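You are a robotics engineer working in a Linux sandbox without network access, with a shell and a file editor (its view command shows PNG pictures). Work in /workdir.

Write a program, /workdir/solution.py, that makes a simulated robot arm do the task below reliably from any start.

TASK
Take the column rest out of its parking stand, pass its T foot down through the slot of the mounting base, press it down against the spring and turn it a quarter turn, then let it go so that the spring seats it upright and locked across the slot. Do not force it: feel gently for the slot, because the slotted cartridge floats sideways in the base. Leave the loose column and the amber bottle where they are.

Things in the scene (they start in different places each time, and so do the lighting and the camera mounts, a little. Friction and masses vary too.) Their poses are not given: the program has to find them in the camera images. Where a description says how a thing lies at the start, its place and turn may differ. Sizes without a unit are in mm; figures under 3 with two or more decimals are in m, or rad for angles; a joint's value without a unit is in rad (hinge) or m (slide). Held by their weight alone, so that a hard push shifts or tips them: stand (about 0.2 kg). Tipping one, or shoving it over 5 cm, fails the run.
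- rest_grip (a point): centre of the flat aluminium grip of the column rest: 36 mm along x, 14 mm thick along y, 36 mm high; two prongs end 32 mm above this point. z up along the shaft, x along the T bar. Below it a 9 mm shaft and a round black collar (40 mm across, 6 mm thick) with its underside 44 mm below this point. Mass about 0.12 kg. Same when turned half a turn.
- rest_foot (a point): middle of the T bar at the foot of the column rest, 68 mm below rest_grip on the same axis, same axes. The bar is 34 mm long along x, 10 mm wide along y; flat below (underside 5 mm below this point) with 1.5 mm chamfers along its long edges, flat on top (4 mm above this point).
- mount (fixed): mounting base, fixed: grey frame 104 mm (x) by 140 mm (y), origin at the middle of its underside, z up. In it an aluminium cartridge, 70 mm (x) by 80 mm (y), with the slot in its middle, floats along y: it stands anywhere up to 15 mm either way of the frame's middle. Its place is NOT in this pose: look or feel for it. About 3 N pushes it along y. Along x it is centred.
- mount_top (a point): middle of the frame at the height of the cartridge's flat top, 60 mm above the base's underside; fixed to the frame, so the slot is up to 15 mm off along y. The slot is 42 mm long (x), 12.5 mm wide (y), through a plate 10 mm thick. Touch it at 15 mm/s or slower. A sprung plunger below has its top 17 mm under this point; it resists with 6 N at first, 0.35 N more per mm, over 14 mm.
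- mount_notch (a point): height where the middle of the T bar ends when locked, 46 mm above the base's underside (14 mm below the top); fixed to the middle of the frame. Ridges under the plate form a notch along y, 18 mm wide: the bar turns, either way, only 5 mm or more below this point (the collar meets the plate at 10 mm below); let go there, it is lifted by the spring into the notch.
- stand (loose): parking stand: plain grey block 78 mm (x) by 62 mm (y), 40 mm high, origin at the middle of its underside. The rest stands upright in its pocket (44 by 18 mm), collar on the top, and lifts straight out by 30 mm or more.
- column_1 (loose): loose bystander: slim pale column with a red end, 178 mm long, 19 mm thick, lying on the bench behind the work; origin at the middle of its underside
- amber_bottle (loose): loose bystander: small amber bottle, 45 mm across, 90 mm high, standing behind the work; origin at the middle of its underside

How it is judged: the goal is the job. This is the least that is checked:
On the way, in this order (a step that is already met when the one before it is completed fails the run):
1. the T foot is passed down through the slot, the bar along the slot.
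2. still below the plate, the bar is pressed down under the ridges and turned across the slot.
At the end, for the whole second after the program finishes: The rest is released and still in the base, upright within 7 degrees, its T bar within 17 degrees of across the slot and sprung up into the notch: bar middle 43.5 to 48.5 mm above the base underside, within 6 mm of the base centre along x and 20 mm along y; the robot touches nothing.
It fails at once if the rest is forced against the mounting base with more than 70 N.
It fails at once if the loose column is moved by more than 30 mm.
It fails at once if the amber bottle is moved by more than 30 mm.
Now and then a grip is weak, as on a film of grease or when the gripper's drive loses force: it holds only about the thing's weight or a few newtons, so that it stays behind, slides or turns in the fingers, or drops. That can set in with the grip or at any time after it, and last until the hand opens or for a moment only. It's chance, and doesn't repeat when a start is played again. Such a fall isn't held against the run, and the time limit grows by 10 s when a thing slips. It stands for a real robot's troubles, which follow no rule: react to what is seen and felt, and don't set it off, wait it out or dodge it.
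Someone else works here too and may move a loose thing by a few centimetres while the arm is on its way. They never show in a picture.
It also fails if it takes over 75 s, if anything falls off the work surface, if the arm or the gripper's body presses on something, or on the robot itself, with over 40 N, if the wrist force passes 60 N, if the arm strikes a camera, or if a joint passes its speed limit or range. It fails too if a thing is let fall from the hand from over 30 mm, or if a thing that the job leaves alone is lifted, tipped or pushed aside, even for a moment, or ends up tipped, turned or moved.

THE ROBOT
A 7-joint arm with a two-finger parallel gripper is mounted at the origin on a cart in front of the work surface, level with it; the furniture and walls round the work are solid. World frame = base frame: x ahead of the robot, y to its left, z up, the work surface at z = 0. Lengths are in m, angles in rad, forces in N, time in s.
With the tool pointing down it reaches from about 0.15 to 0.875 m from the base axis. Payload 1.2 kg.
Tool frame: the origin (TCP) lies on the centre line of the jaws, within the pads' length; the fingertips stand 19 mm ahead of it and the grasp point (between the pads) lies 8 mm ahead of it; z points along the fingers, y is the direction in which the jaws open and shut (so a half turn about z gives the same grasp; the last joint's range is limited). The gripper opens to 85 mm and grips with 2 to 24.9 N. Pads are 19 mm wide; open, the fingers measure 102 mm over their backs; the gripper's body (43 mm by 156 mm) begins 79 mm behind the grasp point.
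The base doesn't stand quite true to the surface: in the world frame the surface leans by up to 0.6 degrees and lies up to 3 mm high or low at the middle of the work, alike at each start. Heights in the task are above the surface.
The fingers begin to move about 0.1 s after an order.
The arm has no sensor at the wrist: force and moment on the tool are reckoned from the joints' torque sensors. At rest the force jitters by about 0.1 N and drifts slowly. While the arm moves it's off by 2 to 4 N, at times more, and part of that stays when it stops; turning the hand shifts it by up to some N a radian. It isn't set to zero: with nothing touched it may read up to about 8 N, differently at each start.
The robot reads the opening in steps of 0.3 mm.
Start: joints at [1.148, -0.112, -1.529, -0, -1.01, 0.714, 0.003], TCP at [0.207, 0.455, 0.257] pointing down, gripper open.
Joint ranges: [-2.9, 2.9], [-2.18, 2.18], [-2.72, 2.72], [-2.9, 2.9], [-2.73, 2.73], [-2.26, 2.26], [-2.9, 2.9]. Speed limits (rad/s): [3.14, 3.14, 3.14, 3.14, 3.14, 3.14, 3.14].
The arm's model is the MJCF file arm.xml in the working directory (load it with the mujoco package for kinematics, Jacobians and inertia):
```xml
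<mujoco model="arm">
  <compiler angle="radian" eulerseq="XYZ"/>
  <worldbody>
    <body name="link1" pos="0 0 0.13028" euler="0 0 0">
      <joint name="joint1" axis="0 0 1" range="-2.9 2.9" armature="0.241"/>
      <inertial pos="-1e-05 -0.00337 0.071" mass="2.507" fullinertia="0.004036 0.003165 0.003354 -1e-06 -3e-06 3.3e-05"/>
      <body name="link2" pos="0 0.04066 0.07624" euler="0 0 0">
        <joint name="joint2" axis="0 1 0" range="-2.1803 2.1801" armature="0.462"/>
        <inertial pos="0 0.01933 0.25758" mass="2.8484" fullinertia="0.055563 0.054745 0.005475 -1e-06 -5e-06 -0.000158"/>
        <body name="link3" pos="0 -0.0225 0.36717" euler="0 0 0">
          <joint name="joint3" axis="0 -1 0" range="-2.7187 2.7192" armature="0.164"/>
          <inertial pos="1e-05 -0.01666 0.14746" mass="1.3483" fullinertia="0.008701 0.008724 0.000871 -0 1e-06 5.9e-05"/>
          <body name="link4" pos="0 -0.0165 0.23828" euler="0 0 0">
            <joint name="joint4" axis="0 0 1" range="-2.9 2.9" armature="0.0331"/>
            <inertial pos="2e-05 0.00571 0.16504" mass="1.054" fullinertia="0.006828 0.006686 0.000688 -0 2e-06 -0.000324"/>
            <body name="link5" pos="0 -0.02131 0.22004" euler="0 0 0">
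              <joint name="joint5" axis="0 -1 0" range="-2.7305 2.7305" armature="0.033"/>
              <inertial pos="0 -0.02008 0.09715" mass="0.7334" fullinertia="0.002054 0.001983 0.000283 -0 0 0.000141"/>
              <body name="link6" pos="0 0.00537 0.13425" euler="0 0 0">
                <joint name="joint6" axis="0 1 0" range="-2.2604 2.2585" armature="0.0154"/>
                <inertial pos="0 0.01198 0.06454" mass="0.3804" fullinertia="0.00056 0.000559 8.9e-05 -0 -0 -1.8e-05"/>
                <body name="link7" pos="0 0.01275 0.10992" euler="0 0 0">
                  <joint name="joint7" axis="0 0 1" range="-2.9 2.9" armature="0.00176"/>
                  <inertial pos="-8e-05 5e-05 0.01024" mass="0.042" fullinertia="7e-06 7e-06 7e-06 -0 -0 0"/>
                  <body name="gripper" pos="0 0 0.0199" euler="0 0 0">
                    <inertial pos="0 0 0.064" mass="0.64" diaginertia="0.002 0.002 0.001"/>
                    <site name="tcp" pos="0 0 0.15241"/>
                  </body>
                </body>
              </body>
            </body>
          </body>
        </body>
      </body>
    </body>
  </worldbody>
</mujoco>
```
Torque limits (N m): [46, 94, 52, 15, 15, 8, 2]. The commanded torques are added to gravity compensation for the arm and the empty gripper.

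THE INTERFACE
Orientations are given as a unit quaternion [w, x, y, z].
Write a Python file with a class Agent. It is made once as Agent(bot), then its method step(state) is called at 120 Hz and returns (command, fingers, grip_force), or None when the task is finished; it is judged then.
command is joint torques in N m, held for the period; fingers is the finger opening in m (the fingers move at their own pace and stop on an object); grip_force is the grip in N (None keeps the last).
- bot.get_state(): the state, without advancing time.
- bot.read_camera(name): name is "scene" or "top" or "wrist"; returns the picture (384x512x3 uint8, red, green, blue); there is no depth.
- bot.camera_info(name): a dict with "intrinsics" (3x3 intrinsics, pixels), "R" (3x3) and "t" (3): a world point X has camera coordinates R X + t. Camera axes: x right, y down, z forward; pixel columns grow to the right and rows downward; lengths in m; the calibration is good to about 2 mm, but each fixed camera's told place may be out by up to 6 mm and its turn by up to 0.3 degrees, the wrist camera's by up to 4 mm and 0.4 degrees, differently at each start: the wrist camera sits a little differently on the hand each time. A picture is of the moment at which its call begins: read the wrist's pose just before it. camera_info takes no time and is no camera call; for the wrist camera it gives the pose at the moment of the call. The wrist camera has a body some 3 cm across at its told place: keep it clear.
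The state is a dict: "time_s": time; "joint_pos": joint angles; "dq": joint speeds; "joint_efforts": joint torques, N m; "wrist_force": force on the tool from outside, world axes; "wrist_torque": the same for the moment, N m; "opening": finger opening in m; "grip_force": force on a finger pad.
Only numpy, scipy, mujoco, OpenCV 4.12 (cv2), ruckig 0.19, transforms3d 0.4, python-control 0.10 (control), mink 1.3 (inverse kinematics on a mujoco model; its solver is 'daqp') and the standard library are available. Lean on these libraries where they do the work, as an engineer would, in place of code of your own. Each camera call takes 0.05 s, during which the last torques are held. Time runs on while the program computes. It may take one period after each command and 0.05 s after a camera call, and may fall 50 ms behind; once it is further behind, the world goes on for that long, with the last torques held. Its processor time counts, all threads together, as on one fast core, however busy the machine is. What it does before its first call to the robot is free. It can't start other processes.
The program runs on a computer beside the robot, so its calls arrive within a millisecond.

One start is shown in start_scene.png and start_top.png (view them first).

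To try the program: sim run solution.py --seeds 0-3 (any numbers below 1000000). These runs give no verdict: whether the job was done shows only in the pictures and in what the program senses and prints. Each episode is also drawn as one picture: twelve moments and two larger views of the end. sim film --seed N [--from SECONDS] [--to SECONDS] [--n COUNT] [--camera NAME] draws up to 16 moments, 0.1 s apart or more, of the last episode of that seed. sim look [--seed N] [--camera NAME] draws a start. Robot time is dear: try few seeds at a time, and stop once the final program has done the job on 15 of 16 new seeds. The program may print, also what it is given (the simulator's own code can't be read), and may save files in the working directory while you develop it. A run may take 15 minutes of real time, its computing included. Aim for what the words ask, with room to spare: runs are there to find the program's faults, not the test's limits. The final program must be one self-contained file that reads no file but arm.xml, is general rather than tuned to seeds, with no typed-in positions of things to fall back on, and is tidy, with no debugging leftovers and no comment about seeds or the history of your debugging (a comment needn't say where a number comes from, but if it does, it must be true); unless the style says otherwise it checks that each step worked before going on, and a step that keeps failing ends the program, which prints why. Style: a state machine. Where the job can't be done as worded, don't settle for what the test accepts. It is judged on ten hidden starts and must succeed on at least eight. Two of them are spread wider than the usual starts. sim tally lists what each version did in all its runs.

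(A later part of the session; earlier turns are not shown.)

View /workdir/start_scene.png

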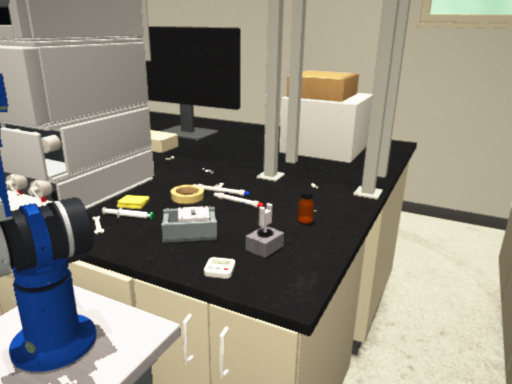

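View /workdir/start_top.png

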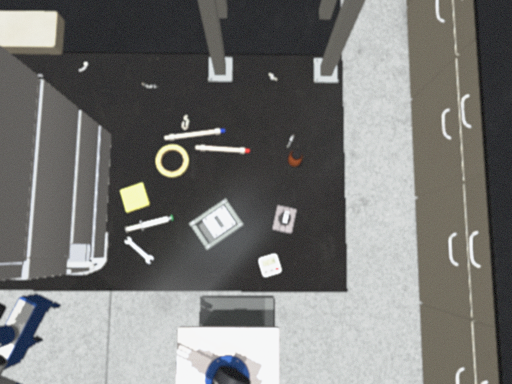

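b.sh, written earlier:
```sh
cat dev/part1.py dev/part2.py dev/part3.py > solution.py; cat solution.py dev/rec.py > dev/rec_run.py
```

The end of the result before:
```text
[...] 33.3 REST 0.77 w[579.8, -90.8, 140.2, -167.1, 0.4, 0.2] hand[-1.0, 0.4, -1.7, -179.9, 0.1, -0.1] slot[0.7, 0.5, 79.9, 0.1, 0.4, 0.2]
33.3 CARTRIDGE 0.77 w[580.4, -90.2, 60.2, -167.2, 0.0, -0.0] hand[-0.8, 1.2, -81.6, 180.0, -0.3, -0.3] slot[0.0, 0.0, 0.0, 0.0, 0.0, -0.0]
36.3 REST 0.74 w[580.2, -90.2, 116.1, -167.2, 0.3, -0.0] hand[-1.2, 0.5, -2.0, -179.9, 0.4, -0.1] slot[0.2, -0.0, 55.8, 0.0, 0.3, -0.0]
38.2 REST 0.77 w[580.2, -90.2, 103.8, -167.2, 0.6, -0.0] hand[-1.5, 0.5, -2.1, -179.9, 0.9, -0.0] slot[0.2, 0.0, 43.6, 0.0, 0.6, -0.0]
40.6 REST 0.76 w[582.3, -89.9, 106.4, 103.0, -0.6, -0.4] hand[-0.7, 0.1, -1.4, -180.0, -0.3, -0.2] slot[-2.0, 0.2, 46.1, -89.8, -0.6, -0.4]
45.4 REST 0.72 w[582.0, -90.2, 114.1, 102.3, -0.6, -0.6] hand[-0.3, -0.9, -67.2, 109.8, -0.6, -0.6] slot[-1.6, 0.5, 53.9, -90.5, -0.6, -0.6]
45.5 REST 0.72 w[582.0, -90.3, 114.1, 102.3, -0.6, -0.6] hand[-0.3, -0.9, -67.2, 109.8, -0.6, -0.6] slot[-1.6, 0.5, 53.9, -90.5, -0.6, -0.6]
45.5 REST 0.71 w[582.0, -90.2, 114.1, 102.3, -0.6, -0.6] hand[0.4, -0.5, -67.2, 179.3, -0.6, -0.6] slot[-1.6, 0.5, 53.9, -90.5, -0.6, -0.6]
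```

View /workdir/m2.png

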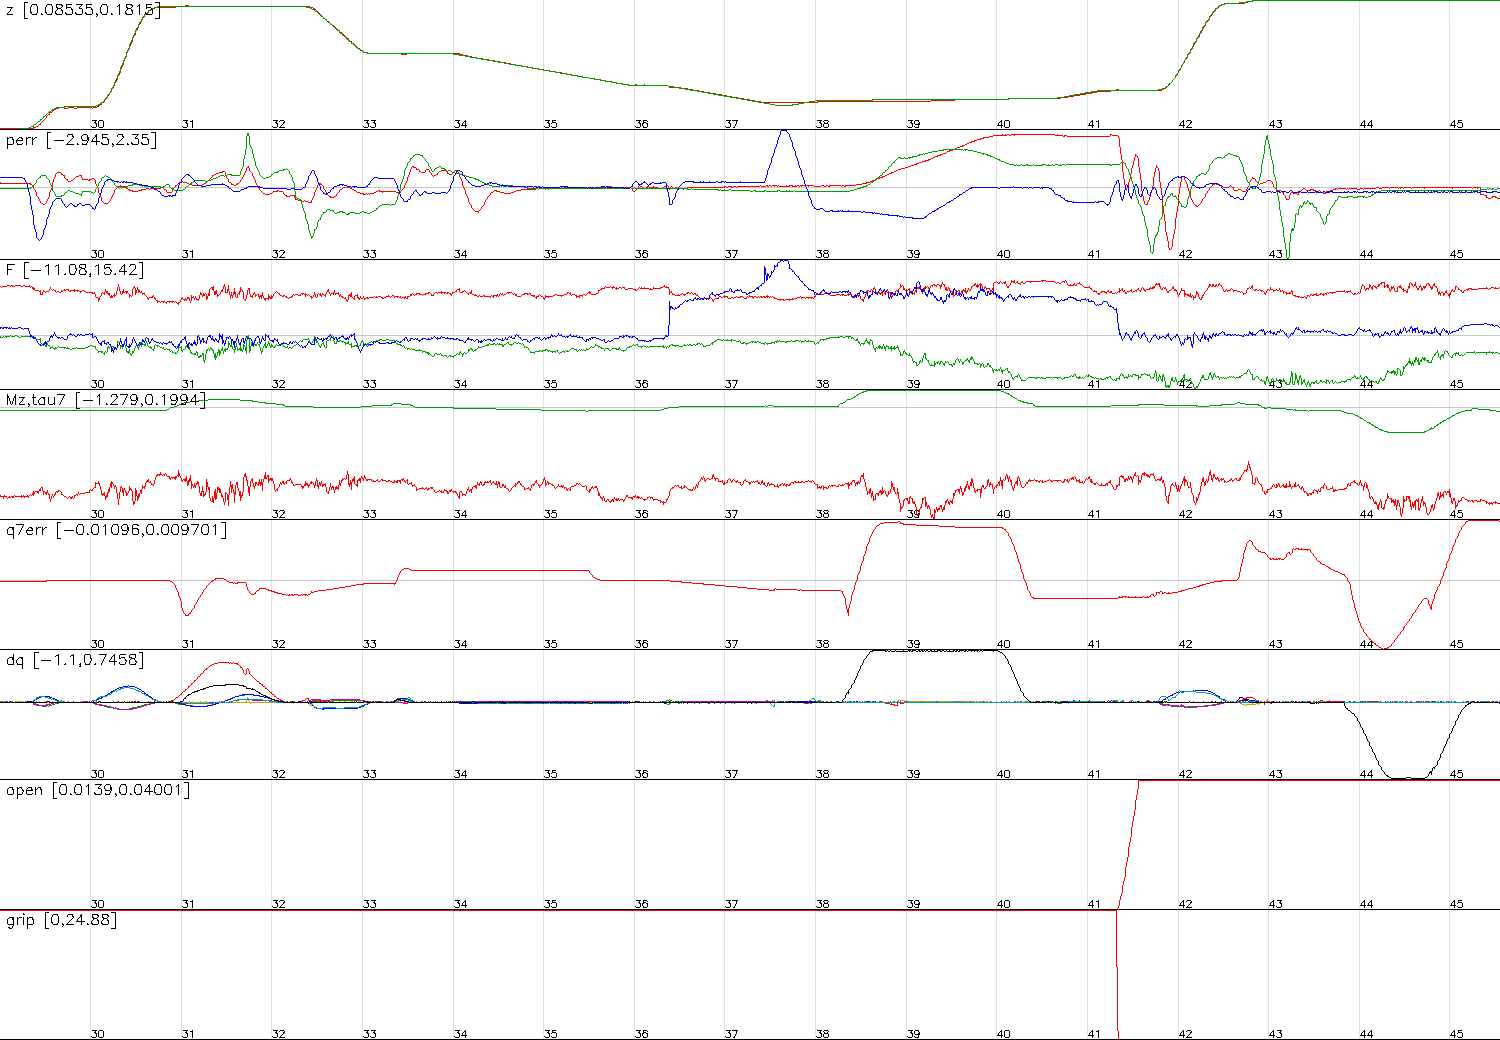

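```bash
cd /workdir; cp data/r21434.pkl data/drop21.pkl; cp data/r53648.pkl data/drop22.pkl; python dev/show.py data/r53648.pkl 16 20 | awk '$3>0.6'; python dev/show.py data/r21434.pkl 16 62 | awk '$3>0.44'; python -c "
import cv2,numpy as np,pickle
P=[[p for p in pickle.load(open(f'data/drop{n}.pkl','rb'))['pics'] if p['t']>16.5][:3] for n in (21,22)]
cv2.imwrite('m3.png',np.vstack([np.hstack([p['img'][...,::-1] for p in Q]) for Q in P]))"
```

View /workdir/m3.png

```text
19.7 FALLEN_REST 0.84 w[614.2, -46.2, 14.1, 123.9, 2.0, 98.9] hand[80.4, 45.9, -175.8, -147.1, 2.0, 98.9] slot[9.1, -85.6, -44.6, 103.4, 2.0, 98.9]
27.8 FALLEN_REST 0.46 w[460.3, -68.1, 54.8, 165.3, 82.5, -94.0] hand[58.4, -47.8, -135.1, -100.2, 82.5, -93.7] slot[-42.9, -34.5, -4.8, 177.3, 82.5, -94.0]
34.7 FALLEN_REST 0.46 w[487.5, 200.6, 18.5, -18.0, 83.4, 57.6] hand[170.2, 202.0, -171.6, -58.0, 83.4, 57.6] slot[-72.5, 234.0, -41.1, -5.9, 83.4, 57.6]
40.7 FALLEN_REST 0.45 w[547.7, -81.0, 47.4, 8.4, 87.6, 108.7] hand[35.5, -52.5, -142.5, -31.8, 87.6, 108.4] slot[45.2, -28.9, -12.1, 20.4, 87.6, 108.7]
51.5 FALLEN_REST 0.45 w[558.9, -19.8, 70.8, -50.9, 86.9, -127.6] hand[76.9, 27.2, -119.3, -46.2, 86.9, -127.1] slot[43.5, 33.3, 11.2, -38.9, 86.9, -127.6]
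53.1 FALLEN_REST 0.50 w[555.4, -31.7, 45.9, -70.9, 88.2, -150.3] hand[74.3, 15.1, -144.1, -65.9, 88.2, -149.6] slot[42.5, 20.9, -13.7, -58.8, 88.2, -150.3]
53.6 FALLEN_REST 0.45 w[549.4, -74.9, 53.4, 169.5, 89.5, -89.1] hand[71.5, -28.4, -136.7, 171.3, 89.5, -91.5] slot[45.6, -22.6, -6.2, -178.4, 89.5, -89.1]
54.0 FALLEN_REST 0.56 w[384.4, -98.2, 53.0, 110.1, 5.0, 34.3] hand[-91.3, -64.0, -137.1, 114.4, 5.0, 34.3] slot[-110.9, -79.9, -6.6, 122.1, 5.0, 34.3]
```

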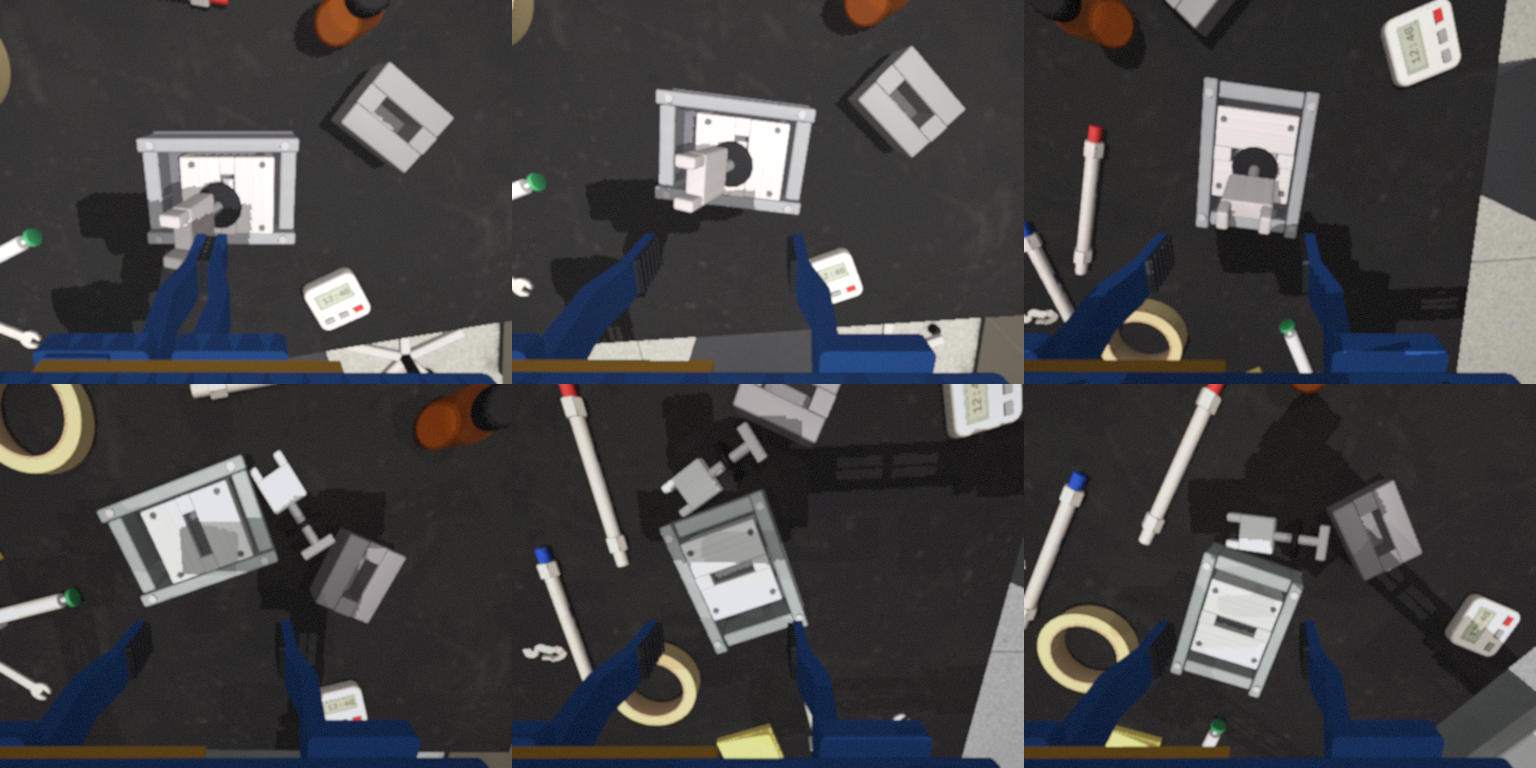

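```bash
cd /workdir; PYTHONPATH=dev python - <<'E'
from ed import *
s=open('dev/part3.py').read()
s=rep(s,'''    raised = [''','''    leaning = [pose((0, 0, PLATE_TOP + FOOT_ON_PLUNGER), (angle * DEG, 0, 0)) for angle in (12, 24)]
    raised = [''');s=rep(s,'*standing, *raised','*standing, *leaning, *raised')
s=rep(s,'''        if match.score < RECOGNISED:
            raise Setback("the rest is nowhere''','''        if match.score < (0.62 if match.pose is None or lies(match.pose) else RECOGNISED):  # lying gets no second look
            raise Setback("the rest is nowhere''')
s=rep(s,'''        if match.score < (0.62 if match.pose is None or lies(match.pose) else RECOGNISED):  # lying gets no second look
''','''        if match.score < FOUND_AMONG_CLUTTER:
''')
s=rep(s,'that is believed\n','that is believed ...\nFOUND_AMONG_CLUTTER = 0.6  # ... and the same when it is the best of a wide search\n')
s=rep(s,'if match.score > 0.7:','if match.score > FOUND_AMONG_CLUTTER + 0.07:')
open('dev/part3.py','w').write(s)
E
sh b.sh; cat > dev/z.py <<'E'
import sys,pickle;sys.path.insert(0,'.');from solution import *;from tools import *
D=pickle.load(open('data/drop21.pkl','rb'));f=[f for f in D['fits'] if f['t']>18][0];views=[]
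for d in f['views']: v=View.__new__(View);v.__dict__=d;views.append(v)
for posture,view in product(postures()[2:7],views):
    ms=[run(fit(views,REST,r.pose,LOOSE)) for r in run(spot(view,REST,turns(shift(.51,-.044)@posture,np.pi,10*DEG),.16))[:2]]
    print([(round(m.score,2),round(lean(m.pose)/DEG),(relative(D['slot'],m.pose)[:3,3]/MM).round().tolist()) for m in ms])
E
python dev/z.py; for p in ".2 21" ".35 23"; do set -- $p; (cat dev/rec_run.py dev/drop.py; echo DROP=$1) > dev/drop_run.py; sim run dev/drop_run.py --seeds $2; done
```

```bash
cd /workdir; sed -n '/- the job/,$p' solution.py; awk 'length>120{print FILENAME": "FNR}' solution.py; wc -l solution.py
```

```text
[(np.float64(0.26), 4, [-32.0, 44.0, 30.0]), (np.float64(0.23), 3, [-18.0, 47.0, 22.0])]
[(np.float64(0.28), 10, [28.0, -32.0, 29.0]), (np.float64(0.29), 6, [-5.0, -44.0, 26.0])]
[(np.float64(0.44), 1, [2.0, -7.0, 58.0]), (np.float64(0.39), 4, [3.0, -11.0, 58.0])]
[(np.float64(0.44), 2, [2.0, -7.0, 59.0]), (np.float64(0.35), 6, [7.0, -6.0, 57.0])]
[(np.float64(0.4), 2, [2.0, -8.0, 63.0]), (np.float64(0.15), 2, [-8.0, 56.0, 77.0])]
[(np.float64(0.37), 2, [5.0, -7.0, 60.0]), (np.float64(0.22), 2, [-13.0, 52.0, 73.0])]
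[(np.float64(0.79), 16, [3.0, -19.0, 53.0]), (np.float64(0.29), 12, [-12.0, 25.0, 57.0])]
[(np.float64(0.79), 16, [3.0, -19.0, 53.0]), (np.float64(0.44), 10, [4.0, -15.0, 56.0])]
[(np.float64(0.42), 22, [4.0, -22.0, 54.0]), (np.float64(0.27), 24, [-25.0, 26.0, 55.0])]
[(np.float64(0.44), 27, [3.0, -25.0, 53.0]), (np.float64(0.21), 23, [24.0, -5.0, 57.0])]
seed 21: stopped at 75.00 s: out of time (75.0 s, 0.47 s of it while the program computed)
  peaks (forces smoothed over 0.04 s; joint_speed as a share of its limit): {'wrist_N': 16.85, 'joint_speed': 1.03}
  printed:
    drop 16.5
     17.6 s  CARRY: the rest has slipped out of the fingers
     36.0 s  SEARCH: the rest is nowhere to be seen
     54.6 s  INSERT: the foot met the plate
     59.3 s  INSERT: the hold is too far off to press and turn with
     66.1 s  INSPECT: the rest is in the slot but not locked
    data/r21434.pkl
     74.9 s  TURN: the bar does not turn freely
seed 21 drawn, picture: /workdir/pics/film_28_21.png
1 run
seed 23: stopped at 75.00 s: out of time (75.0 s, 1.6 s of it while the program computed)
  peaks (forces smoothed over 0.04 s; joint_speed as a share of its limit): {'wrist_N': 2.21, 'joint_speed': 0.52}
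  printed:
    drop 16.0083
     16.5 s  CARRY: the rest has slipped out of the fingers
     35.9 s  SEARCH: the rest is nowhere to be seen
     55.7 s  REACH: the hand has no room to pick the rest up as it lies
    data/r97090.pkl
seed 23 drawn, picture: /workdir/pics/film_29_23.png
1 run
```

```text
# ---------------------------------------------------------------- the job

FOOT = shift(z=-68 * MM)  # middle of the T bar, from the centre of the grip
PLATE_TOP = 60 * MM
REST_WEIGHT = 1.2
SPRING_PRELOAD, SPRING_RATE = 6.0, 0.35 / MM

# Heights of the grip's centre above the work surface ...
PARKED = 84 * MM
CARRIED = 175 * MM  # the foot clears the bottle
# ... and above the top of the slotted plate.
FOOT_ON_PLATE = 73 * MM
FOOT_IN_SLOT = 64 * MM
FOOT_ON_PLUNGER = 56 * MM
LOCKED = 54 * MM
UNDER_RIDGES = 49 * MM
COLLAR_ON_PLATE = 44 * MM

OPEN, SHUT = 70 * MM, 0.0
TIGHT_GAP = 12 * MM  # the fingers open only this much wider than a lying rest, for want of room
GRIP_FORCE = 24.9
TOUCH_SPEED = 12 * MM
TOUCH_FORCE = 4.5
COLLAR_FORCE = 15.0  # the spring alone gives about 10 N
BUMP_FORCE = 22.0
SLOT_TRIES = np.array([0, 2.5, -2.5, 5, -5]) * MM  # sideways offsets at which to feel for the slot

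# How far a guessed pose may be off, along and about its own axes.
LEVEL = np.r_[10 * MM, 10 * MM, 3 * MM, 0.5 * DEG, 0.5 * DEG, 5 * DEG]
FLOATING = np.r_[0.1 * MM, 5 * MM, 0.05 * MM, 0.05 * DEG, 0.05 * DEG, 0.05 * DEG]
LOOSE = np.r_[[5 * MM] * 3, [5 * DEG] * 3]
RECOGNISED = 0.5  # least score of a fit that is believed ...
FOUND_AMONG_CLUTTER = 0.6  # ... and the same when it is the best of a wide search

State = Enum("State", "SURVEY MEASURE_SLOT FIND_REST REACH GRASP LIFT CARRY ALIGN INSERT PRESS TURN "
                      "REGRIP RELEASE INSPECT SEARCH DONE")
MAX_VISITS = dict.fromkeys(State, 8) | {State.SURVEY: 4, State.SEARCH: 4, State.ALIGN: 12}


class Setback(Exception):
    """A step did not work. The machine goes on from `state`, or else repeats the step."""

    def __init__(self, reason, state=None):
        super().__init__(reason)
        self.state = state


def lies(rest):
    return lean(rest) > 30 * DEG


def model_for(rest):
    return FALLEN_REST if lies(rest) else REST


def postures():
    """Ways in which a rest that left the hand may have come to lie or stand, likeliest first."""
    flat, on_edge = pose((0, 0, 13 * MM), (101 * DEG, 0, 0)), pose((0, 0, 19 * MM), (0, 92 * DEG, 0))
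    standing = [shift(z=height) for height in (PARKED, PLATE_TOP + FOOT_ON_PLUNGER, PLATE_TOP + FOOT_ON_PLATE)]
    leaning = [pose((0, 0, PLATE_TOP + FOOT_ON_PLUNGER), (angle * DEG, 0, 0)) for angle in (12, 24)]
    raised = [shift(z=floor) @ lying for floor in (PLATE_TOP, 40 * MM) for lying in (flat, on_edge)]
    propped = [pose((0, 0, height * MM), (angle * DEG, 0, 0)) for height, angle in ((55, 45), (40, 65), (25, 130))]
    return [flat, on_edge, *standing, *leaning, *raised, *propped]


def hand_over(frame, height):
    """The tool pointing down over a frame at a height above the surface, its camera facing outward."""
    return facing(pose((*frame[:2, 3], height), (0, 0, heading(frame))), bearing(frame)) @ DOWN


def roomy_side(frame):
    """The sense of turning (1 or -1) that takes a hand headed like the frame toward the middle of its range."""
    return -1 if wrap(heading(frame) - bearing(frame)) > 0 else 1


def grasps(rest):
    """Tool poses that hold the grip, best first: along the shaft or, if the rest lies, slanted to it."""
    if lean(rest) < 4 * DEG:
        return [hand_over(rest, rest[2, 3])]
    if not lies(rest):
        return [facing(rest, bearing(rest)) @ DOWN]
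    sides = sorted((rest @ spin(k * np.pi / 2) for k in range(4)), key=lambda side: side[2, 0])
    return [side @ pitch(sign * min(lean(rest) - tilt * DEG, 88 * DEG)) @ shift(z=12 * MM) @ DOWN
            for side, sign in ((sides[0], -1), (sides[-1], 1)) for tilt in (30, 20, 10, 45)]


def grip_width(held):
    """Size of the grip between the pads, from its pose in the tool frame."""
    return (14 if abs(held[1, 1]) > 0.7 else 36) * MM


def clearance(tool, opening, eye, obstacles):
    """Least distance from the open hand, its camera and the wrist, taken as spheres, to boxes (pose, half size)."""
    spheres = [(x, side * (opening / MM / 2 + 6 - 0.15 * z), z, 6)
               for x, side, z in product((-5, 5), (-1, 1), range(14, -70, -8))]
    spheres += [(x, y, z, 3) for x in (-21, 21) for y in range(-78, 79, 13) for z in (-71, -100, -130)]
    spheres += [(0, 0, z, 45) for z in range(-170, -300, -30)] + [(*eye[:3, 3] / MM, 30)]
    centres, radii = np.split(np.array(spheres) * MM, [3], axis=1)
    outside = [np.maximum(np.abs(transform(relative(box, tool), centres)) - half, 0) for box, half in obstacles]
    return (np.linalg.norm(outside, axis=2) - radii.T).min()


def squared_by_pads(held):
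    """A pose in the tool frame, centred between the pads with its nearest face flat against them."""
    normal = held[:3, np.abs(held[1, :3]).argmax()]
    result = pose(rotation_vector=np.cross(normal * np.sign(normal[1]), AXES[1])) @ held
    result[:3, 3] = held[:3, 3] * (1, 0, 1)
    return result


class Agent:
    """The state machine. Each state is a method that returns the next state or raises a Setback.

    SURVEY > MEASURE_SLOT > FIND_REST > REACH > GRASP > LIFT > CARRY > ALIGN > INSERT > PRESS > TURN
    > RELEASE > INSPECT > DONE. A weak hold leads to REGRIP, and a fall to SEARCH. If INSPECT finds
    the rest anywhere but locked, it leads back to REACH.
    """

    def __init__(self, bot):
        self.bot = bot
        self.arm = Arm()
        self.fingers = OPEN
        self.wrist_eye = None  # the wrist camera in the tool frame
        self.slot = None  # middle of the slot at the top of the plate
        self.base = None  # middle of the frame at the same height
        self.stand = None  # the rest as it was first seen, parked
        self.bottles = []
        self.false_stands = []  # sightings that a closer look did not bear out
        self.rest = None  # the rest as it was last seen out of the hand
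        self.held = None  # the rest in the tool frame
        self.free_force = 0.0  # vertical force reading with nothing touched
        self.slot_misses = 0
        self.visits = Counter()
        self.machine = self.run()

    def step(self, state):
        deadline = time.process_time() + 0.4 * DT
        self.arm.sense(state)
        for signal in self.machine:
            if signal != BUSY or time.process_time() > deadline:
                return self.arm.torque(*self.expected_load()), self.fingers, GRIP_FORCE
        return None

    def run(self):
        state, trouble = State.SURVEY, None
        while state is not State.DONE:
            if self.visits[state] >= MAX_VISITS[state]:
                self.report(f"giving up at {state.name} after {self.visits[state]} tries; last trouble: {trouble}")
                return
            self.visits[state] += 1
            try:
                state = yield from getattr(self, state.name.lower())()
            except Setback as setback:
                trouble = str(setback)
                self.report(f"{state.name}: {trouble}")
                state = setback.state or state

    # ------------------------------------------------------------ states

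    def survey(self):
        """Draw the hand in, clear of the furniture and the top camera's view; find base and stand roughly."""
        yield from self.go(spin(bearing(self.arm.tool)) @ shift(0.28, 0, 0.25) @ DOWN)
        view = yield from self.look("top")
        middle = view.intrinsics[:2, 2]
        frame = best_of((yield from spot(
            view, FRAME, turns(pose(view.point_at(middle, PLATE_TOP)), 90 * DEG, 5 * DEG), 0.45)))
        if frame.score < 0.55:
            raise Setback("the mounting base is not in the top picture")
        cartridge, = yield from search(view, CARTRIDGE, turns(frame.pose, 4 * DEG, 2 * DEG), 20 * MM)
        stands = yield from spot(view, PARKED_REST, turns(pose(view.point_at(middle, PARKED)), 90 * DEG, 7.5 * DEG), 0.45)
        stand = best_of(match for match in stands
                        if all(distance(match.pose, other) > 80 * MM for other in [frame.pose, *self.false_stands]))
        if stand.score < 0.35:
            self.false_stands.clear()
            raise Setback("the parked rest is not in the top picture")
        self.slot, self.stand = facing(cartridge.pose, bearing(cartridge.pose)), stand.pose
        self.base, self.bottles = frame.pose, amber_places(view, 45 * MM)
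        return State.MEASURE_SLOT

    def measure_slot(self):
        """Three views of the cartridge give both the slot and the camera's true place on the hand."""
        views = []
        for angle, height in ((90 * DEG, 0.14), (90 * DEG, 0.06), (0, 0.06)):
            yield from self.go(self.slot @ spin(roomy_side(self.slot) * angle) @ shift(-15 * MM, 0, height) @ DOWN)
            views.append((yield from self.look()))
        told_eye = self.wrist_eye.copy()
        match = yield from calibrate_on(views, CARTRIDGE, turns(self.slot, 8 * DEG, 2 * DEG), 35 * MM, LEVEL)
        if match.score < 0.75:
            self.wrist_eye = told_eye
            raise Setback("the cartridge is not recognised from close by", State.SURVEY)
        self.base = upright(match.pose) @ relative(self.slot, self.base)
        self.slot = upright(match.pose)
        return State.FIND_REST

    def find_rest(self):
        yield from self.rise_to(0.16)
        yield from self.go(hand_over(self.stand, 0.16))
        view = yield from self.look()
        parked = best_of((yield from spot(view, PARKED_REST, turns(self.stand, 90 * DEG, 6 * DEG), 80 * MM)))
        parked = yield from fit([view], PARKED_REST, parked.pose, LEVEL)
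        rest = yield from fit([view], REST, parked.pose, LEVEL / 3)
        if min(parked.score, rest.score) < RECOGNISED:
            self.false_stands.append(self.stand)
            raise Setback("the parked rest is not under the hand", State.SURVEY)
        self.stand, self.rest = parked.pose, rest.pose
        return State.REACH

    def reach(self):
        """Bring the open fingers round the grip and see that it is still there."""
        grasp = yield from self.choose_grasp()
        self.fingers = grip_width(relative(grasp, self.rest)) + TIGHT_GAP if lies(self.rest) else OPEN
        standoff = grasp @ shift(z=-60 * MM)
        yield from self.go(shift(z=max(0, self.arm.tool[2, 3] - standoff[2, 3])) @ standoff)
        if lean(self.rest) > 4 * DEG:
            yield from self.go(standoff, 0.15)
        yield from self.tare()
        if not (yield from self.go(grasp, 0.06, until=lambda: self.load > 8)):
            raise Setback("the fingers met something on the way down", State.INSPECT)
        if lies(self.rest):
            return State.GRASP  # this low the camera may not see it; the fingers will tell
        match = yield from fit([(yield from self.look())], REST, self.rest, LOOSE)
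        if match.score < RECOGNISED or distance(match.pose, self.rest) > 5 * MM:
            raise Setback("the rest is no longer where it was seen", State.INSPECT)
        self.rest = match.pose
        return State.GRASP

    def grasp(self):
        yield from self.tare()
        self.fingers = SHUT
        yield from self.arm.wait(1.2, until=lambda: not self.feeble())
        yield from self.arm.wait(0.3)
        self.held = squared_by_pads(relative(self.arm.tool, self.rest))
        if abs(self.slack) > 2 * MM:
            raise Setback("the fingers did not close on the grip", State.RELEASE)
        if self.feeble():
            raise Setback("the fingers grip too weakly", State.REGRIP)
        self.slot_misses = 0
        if lies(self.rest):
            return State.CARRY
        yield from self.measure_hold()
        return State.PRESS if self.in_slot(self.rest_in_hand) else State.LIFT

    def lift(self):
        """Lift a little and see that the rest comes along."""
        start = self.rest_in_hand
        yield from self.go(shift(z=16 * MM) @ self.arm.tool, 0.08)
        if (yield from self.measure_hold()) > 3 * MM or self.feeble():
            yield from self.put(start, 0.03, until=lambda: self.load > TOUCH_FORCE)
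            raise Setback("the rest is not held firmly", State.REGRIP)
        return State.CARRY

    def carry(self):
        yield from self.go(shift(z=CARRIED - self.rest_in_hand[2, 3]) @ self.arm.tool, 0.2)
        for tool in self.route(self.arm.tool, self.held, self.slot):
            yield from self.go(tool)
        if (yield from self.measure_hold()) > 4 * MM:
            self.report("the rest moved in the fingers on the way; allowing for it")
        return State.ALIGN

    def align(self):
        """Hold the foot just over the slot, checking on both the hold and the floating cartridge."""
        offset = shift(y=SLOT_TRIES[self.slot_misses % len(SLOT_TRIES)], z=FOOT_ON_PLATE + 7 * MM)
        yield from self.put(self.slot @ offset, 0.06, until=lambda: self.load > COLLAR_FORCE)
        view = yield from self.look()
        moved = yield from self.measure_hold(view)
        cartridge = yield from fit([view], CARTRIDGE, self.slot, FLOATING)
        if cartridge.score > RECOGNISED and lean(self.arm.tool @ DOWN) < 15 * DEG:  # else the rest hides it
            moved += distance(cartridge.pose, self.slot)
            self.slot = upright(cartridge.pose)
        if moved > 3 * MM:
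            raise Setback("the foot is not yet over the slot")
        yield from self.put(self.slot @ offset, 0.03)
        return State.INSERT

    def insert(self):
        """Feel down through the slot as far as the plunger."""
        yield from self.tare()
        offset = shift(y=SLOT_TRIES[self.slot_misses % len(SLOT_TRIES)], z=FOOT_ON_PLUNGER)
        yield from self.put(self.slot @ offset, TOUCH_SPEED, until=lambda: self.load > TOUCH_FORCE)
        yield from self.measure_hold()
        if not self.in_slot(self.rest_in_hand):
            self.slot_misses += 1
            yield from self.go(shift(z=5 * MM) @ self.arm.tool, 0.03)
            raise Setback("the foot met the plate", State.ALIGN)
        if lean(self.arm.tool @ DOWN) > 6 * DEG or np.linalg.norm(self.held[:3, 3]) > 8 * MM:
            raise Setback("the hold is too far off to press and turn with", State.REGRIP)
        return State.PRESS

    def press(self):
        """Press against the spring until the collar is felt on the plate, then ease off a little."""
        def bottomed():
            return self.load > COLLAR_FORCE and self.height(self.rest_in_hand) < UNDER_RIDGES - 2 * MM

        axis = self.axis()
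        if lean(self.rest_in_hand) > 2 * DEG:
            yield from self.put(axis @ shift(z=self.height(self.rest_in_hand)), 0.03)
        yield from self.put(axis @ shift(z=COLLAR_ON_PLATE - 4 * MM), TOUCH_SPEED, until=bottomed)
        turning_height = np.clip(self.height(self.rest_in_hand) + 2 * MM, COLLAR_ON_PLATE, UNDER_RIDGES - 2 * MM)
        yield from self.put(axis @ shift(z=turning_height), TOUCH_SPEED)
        slip = yield from self.measure_hold(ignore=2 * MM)
        if slip > 4 * MM:
            raise Setback("the rest slid in the fingers", State.REGRIP)
        if self.height(self.rest_in_hand) > UNDER_RIDGES - 1 * MM:
            raise Setback("the bar did not go under the ridges", State.REGRIP)
        return State.TURN

    def turn(self):
        """Turn the bar across the slot and follow the spring up into the mouth of the notch."""
        def blocked():
            return abs(heading(relative(self.arm.tool, self.arm.wanted_tool))) > 3 * DEG or self.slack > 2 * MM

        turned = wrap(heading(self.rest_in_hand) - heading(self.slot), np.pi)
        sense = np.sign(turned) if abs(turned) > 20 * DEG else roomy_side(self.arm.tool)
        across = self.axis() @ spin(sense * np.pi / 2 - turned)
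        height = max(self.height(self.rest_in_hand), COLLAR_ON_PLATE + 1.5 * MM)
        if not (yield from self.put(across @ shift(z=height), 0.03, turn_rate=0.9, until=blocked)):
            yield from self.go(self.arm.tool, TOUCH_SPEED)
            raise Setback("the bar does not turn freely", State.REGRIP)
        yield from self.measure_hold(ignore=2 * MM)
        yield from self.put(across @ shift(z=LOCKED - 2 * MM), TOUCH_SPEED, until=lambda: self.load < -TOUCH_FORCE)
        return State.RELEASE

    def regrip(self):
        """Let go of the rest where it is supported and, if it stays upright, take hold of it afresh."""
        yield from self.release()
        if max(lean(self.arm.tool @ DOWN), lean(self.rest)) > 15 * DEG:
            return State.INSPECT
        match = yield from fit([(yield from self.look())], REST, self.rest, LOOSE)
        if match.score < RECOGNISED or lean(match.pose) > 4 * DEG:
            return State.INSPECT
        self.rest = match.pose
        yield from self.go(facing(upright(self.rest), heading(self.arm.tool)) @ DOWN, 0.06)
        return State.GRASP

    def release(self):
        self.rest = self.rest_in_hand
        yield from self.open_hand()
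        return State.INSPECT

    def inspect(self):
        """Back off, measure the free rest from two sides and tell whether it is locked."""
        height = max(self.rest[2, 3] + 70 * MM, 0.13)
        if distance(self.arm.tool, self.rest) < 50 * MM:
            yield from self.go(self.arm.tool @ shift(z=-65 * MM), 0.12)
        yield from self.rise_to(height - 10 * MM)
        above, views = hand_over(self.rest, height), []
        for angle in (0, 70 * DEG):
            yield from self.go(above @ spin(-roomy_side(above) * angle))
            views.append((yield from self.look()))
        model = model_for(self.rest)
        guesses = [guess @ pose(rotation_vector=(tilt * DEG, 0, 0))
                   for guess in turns(self.rest, 30 * DEG, 7.5 * DEG) for tilt in (0, -10, 10)]
        match = best_of([(yield from fit(views, model, self.rest, LOOSE)),
                         (yield from locate(views, model, guesses, 60 * MM, LOOSE)),
                         (yield from locate(views[::-1], model, guesses, 60 * MM, LOOSE))])
        if match.score < RECOGNISED:
            raise Setback("the rest is not under the hand", State.SEARCH)
        self.rest = match.pose
        foot = relative(self.slot, self.rest @ FOOT)
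        askew, sunk = wrap(heading(foot) - np.pi / 2, np.pi), LOCKED - self.height(self.rest)
        if not self.in_slot(self.rest):
            return State.REACH
        if lean(foot) > 5 * DEG or abs(askew) > 10 * DEG or abs(sunk) > 2.2 * MM or abs(foot[0, 3]) > 5 * MM:
            raise Setback("the rest is in the slot but not locked", State.REACH)
        self.report(f"locked: {askew / DEG:.1f} deg from across the slot, leaning {lean(foot) / DEG:.1f} deg, "
                    f"bar {foot[0, 3] / MM:.1f} mm off centre and {-foot[2, 3] / MM:.1f} mm below the top")
        return State.DONE

    def search(self):
        """Look down from two sides for a rest that has left the hand, from other sides at each try."""
        yield from self.open_hand()
        yield from self.rise_to(0.17)
        place, views = pose((*self.rest[:2, 3], 0), (0, 0, bearing(self.rest))), []
        for angle in ((90, 0), (0, -90), (-45, 45))[self.visits[State.SEARCH] % 3]:
            yield from self.go(place @ spin(angle * DEG) @ shift(-30 * MM, 0, 0.19) @ DOWN)
            views.append((yield from self.look()))
        match = best_of([])
        for posture, view in product(postures(), views):
            model = model_for(posture)
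            if posture[2, 3] < 20 * MM:  # on the bench: keep the rails of the base from passing for it
                view = view.without(self.base, 1.1 * FRAME.samples[:, :3])
            for rough in (yield from spot(view, model, turns(place @ posture, np.pi, 10 * DEG), 0.16))[:2]:
                match = best_of([match, (yield from fit(views, model, rough.pose, LOOSE))])
            if match.score > FOUND_AMONG_CLUTTER + 0.07:
                break
        if match.score < FOUND_AMONG_CLUTTER:
            raise Setback("the rest is nowhere to be seen")
        self.rest = match.pose
        return State.REACH if lies(self.rest) else State.INSPECT

    # ------------------------------------------------------------ where things are

    @property
    def rest_in_hand(self):
        return self.arm.tool @ self.held

    @property
    def slack(self):
        """How much wider the fingers stand than the held grip is."""
        return self.arm.state["opening"] - grip_width(self.held)

    @property
    def load(self):
        """Upward force on the tool."""
        return self.arm.force[2] - self.free_force

    def expected_load(self):
        """The upward force that weight and spring should put on the tool, and whether the spring is pressed."""
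        if self.held is None:
            return 0.0, False
        rest = self.arm.wanted_tool @ self.held
        pressed = FOOT_ON_PLUNGER - self.height(rest)
        if pressed <= 0 or not self.in_slot(rest):
            return -REST_WEIGHT, False
        return SPRING_PRELOAD * min(pressed / MM, 1) + SPRING_RATE * pressed - REST_WEIGHT, True

    def height(self, rest):
        return rest[2, 3] - self.slot[2, 3]

    def in_slot(self, rest):
        return distance(rest @ FOOT, self.slot) < 35 * MM and not lies(rest) and self.height(rest) < FOOT_IN_SLOT

    def axis(self):
        """Upright frame on the plate, headed like the held rest: midway along the slot, at the foot across it."""
        foot = relative(self.slot, self.rest_in_hand @ FOOT)
        return self.slot @ shift(y=foot[1, 3]) @ spin(heading(foot))

    @staticmethod
    def route(tool, held, slot):
        """Tool poses that first bring the lifted rest over the slot and then stand it upright."""
        over = slot @ shift(z=CARRIED - slot[2, 3]) @ np.linalg.inv(held)
        swung = spin(heading(over) - heading(tool)) @ tool
        swung[:3, 3] = over[:3, 3]
        return [swung, over] if lean(over @ DOWN) > 10 * DEG else [over]

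    def has_room(self, tool, held):
        """Whether a slanted hand stays clear of the things round it, and leans to the open side of the work."""
        obstacles = [(self.base @ shift(z=-30 * MM), np.array([50, 68, 30]) * MM),
                     (self.stand @ shift(z=-64 * MM), np.array([39, 31, 20]) * MM),
                     *((pose(place), np.array([35, 35, 50]) * MM) for place in self.bottles)]
        open_side = (self.stand - self.slot)[:2, 3]
        leans_away = tool[:2, 2] @ open_side / np.linalg.norm(open_side)
        return clearance(tool, grip_width(held) + TIGHT_GAP, self.wrist_eye, obstacles) > 0 and leans_away < 0.55

    def choose_grasp(self):
        """The first grasp from which the arm gets the foot into the slot; heads the slot to suit it."""
        for grasp in grasps(self.rest):
            held = relative(grasp, self.rest)
            tool_in_slot = shift(z=FOOT_ON_PLUNGER) @ np.linalg.inv(held)
            outward = facing(self.slot, bearing(self.slot) - heading(tool_in_slot))
            for slot in (outward, outward @ spin(np.pi)):
                tools = [grasp @ shift(z=-30 * MM), grasp, *self.route(grasp, held, slot), slot @ tool_in_slot]
                if not lies(self.rest) or (all(self.has_room(tool, held) for tool in tools)
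                                           and (yield from self.arm.can_follow(tools))):
                    self.slot = slot
                    return grasp
                yield BUSY
        raise Setback("the hand has no room to pick the rest up as it lies", State.SEARCH)

    # ------------------------------------------------------------ sensing

    def look(self, name="wrist"):
        yield from self.arm.settle()
        info, tool, opening = self.bot.camera_info(name), self.arm.tool, self.arm.state["opening"]
        picture = self.bot.read_camera(name)
        self.arm.sense(self.bot.get_state())
        camera = np.linalg.inv(np.vstack([np.c_[info["R"], info["t"]], [0, 0, 0, 1]]))
        if name != "wrist":
            return View(picture, info["intrinsics"], np.eye(4), camera)
        if self.wrist_eye is None:
            self.wrist_eye = relative(tool, camera)
        return View(picture, info["intrinsics"], tool, self.wrist_eye, opening)

    def tare(self):
        yield from self.arm.settle()
        self.free_force = self.arm.force[2]

    def measure_hold(self, view=None, ignore=0.0):
        """See how the rest sits in the fingers. Returns how far its grip or foot has slipped, if over `ignore`."""
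        view = view or (yield from self.look())
        self.check_held()
        along_jaws = np.abs(self.held[1, :3]) > 0.7
        freedom = np.r_[np.where(along_jaws, 1, 4) * MM, np.where(along_jaws, 4, 0.3) * DEG]
        match = yield from fit([view], REST, view.carrier @ self.held, freedom)
        if match.score < 0.65:
            slid = [view.carrier @ shift(z=slide * MM) @ pitch(swing * DEG) @ self.held
                    for slide in sorted(range(-24, 37, 4), key=abs) for swing in range(-30, 31, 6)]
            match = best_of([match, (yield from locate([view], REST, slid, 25 * MM, freedom))])
        if match.score < RECOGNISED:
            twisted = [view.carrier @ shift(z=slide * MM) @ pitch(swing * DEG) @ self.held @ spin(twist * DEG)
                       for slide in range(0, 46, 5) for swing in (0, -10, 10) for twist in range(-50, 51, 10)]
            match = yield from locate([view], REST, twisted, 35 * MM, LOOSE)
        self.check_held()
        if match.score < RECOGNISED:
            raise Setback("the rest is not recognised between the fingers")
        held = relative(view.carrier, match.pose)
        slip = max(distance(held, self.held), distance(held @ FOOT, self.held @ FOOT))
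        if slip <= ignore:
            return 0.0
        self.held = held
        return slip

    def feeble(self):
        return self.arm.state["grip_force"] < 0.8 * GRIP_FORCE

    def dropped(self):
        return self.held is not None and self.arm.state["opening"] < 7 * MM

    def check_held(self):
        if self.dropped():
            self.rest = self.rest_in_hand
            raise Setback("the rest has slipped out of the fingers", State.SEARCH)

    def report(self, text):
        print(f"{self.arm.state['time_s']:5.1f} s  {text}")

    # ------------------------------------------------------------ moving

    def go(self, tool, speed=0.3, turn_rate=1.4, until=lambda: False):
        """Move the tool, watching for a drop or a bump. Returns False if `until` stopped it."""
        start, start_force = self.arm.tool, self.arm.force
        bumped = False

        def stop():
            nonlocal bumped
            bumped = np.linalg.norm(self.arm.force - start_force) > BUMP_FORCE
            return bumped or self.dropped() or until()

        arrived = yield from self.arm.move(tool, speed, turn_rate, stop)
        if bumped:
            yield from self.arm.move(start, speed, turn_rate)
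            supported = self.held is not None and self.in_slot(self.rest_in_hand)
            raise Setback("something is in the way", State.RELEASE if supported else None)
        self.check_held()
        return arrived

    def put(self, rest, speed, **options):
        """Move the held rest to a pose."""
        return (yield from self.go(rest @ np.linalg.inv(self.held), speed, **options))

    def rise_to(self, height):
        if height > self.arm.tool[2, 3]:
            yield from self.go(shift(z=height - self.arm.tool[2, 3]) @ self.arm.tool)

    def open_hand(self):
        self.fingers, self.held = OPEN, None
        yield from self.arm.wait(1.5, until=lambda: self.arm.state["opening"] > OPEN - 10 * MM)
solution.py: 325
solution.py: 707
1084 solution.py
```

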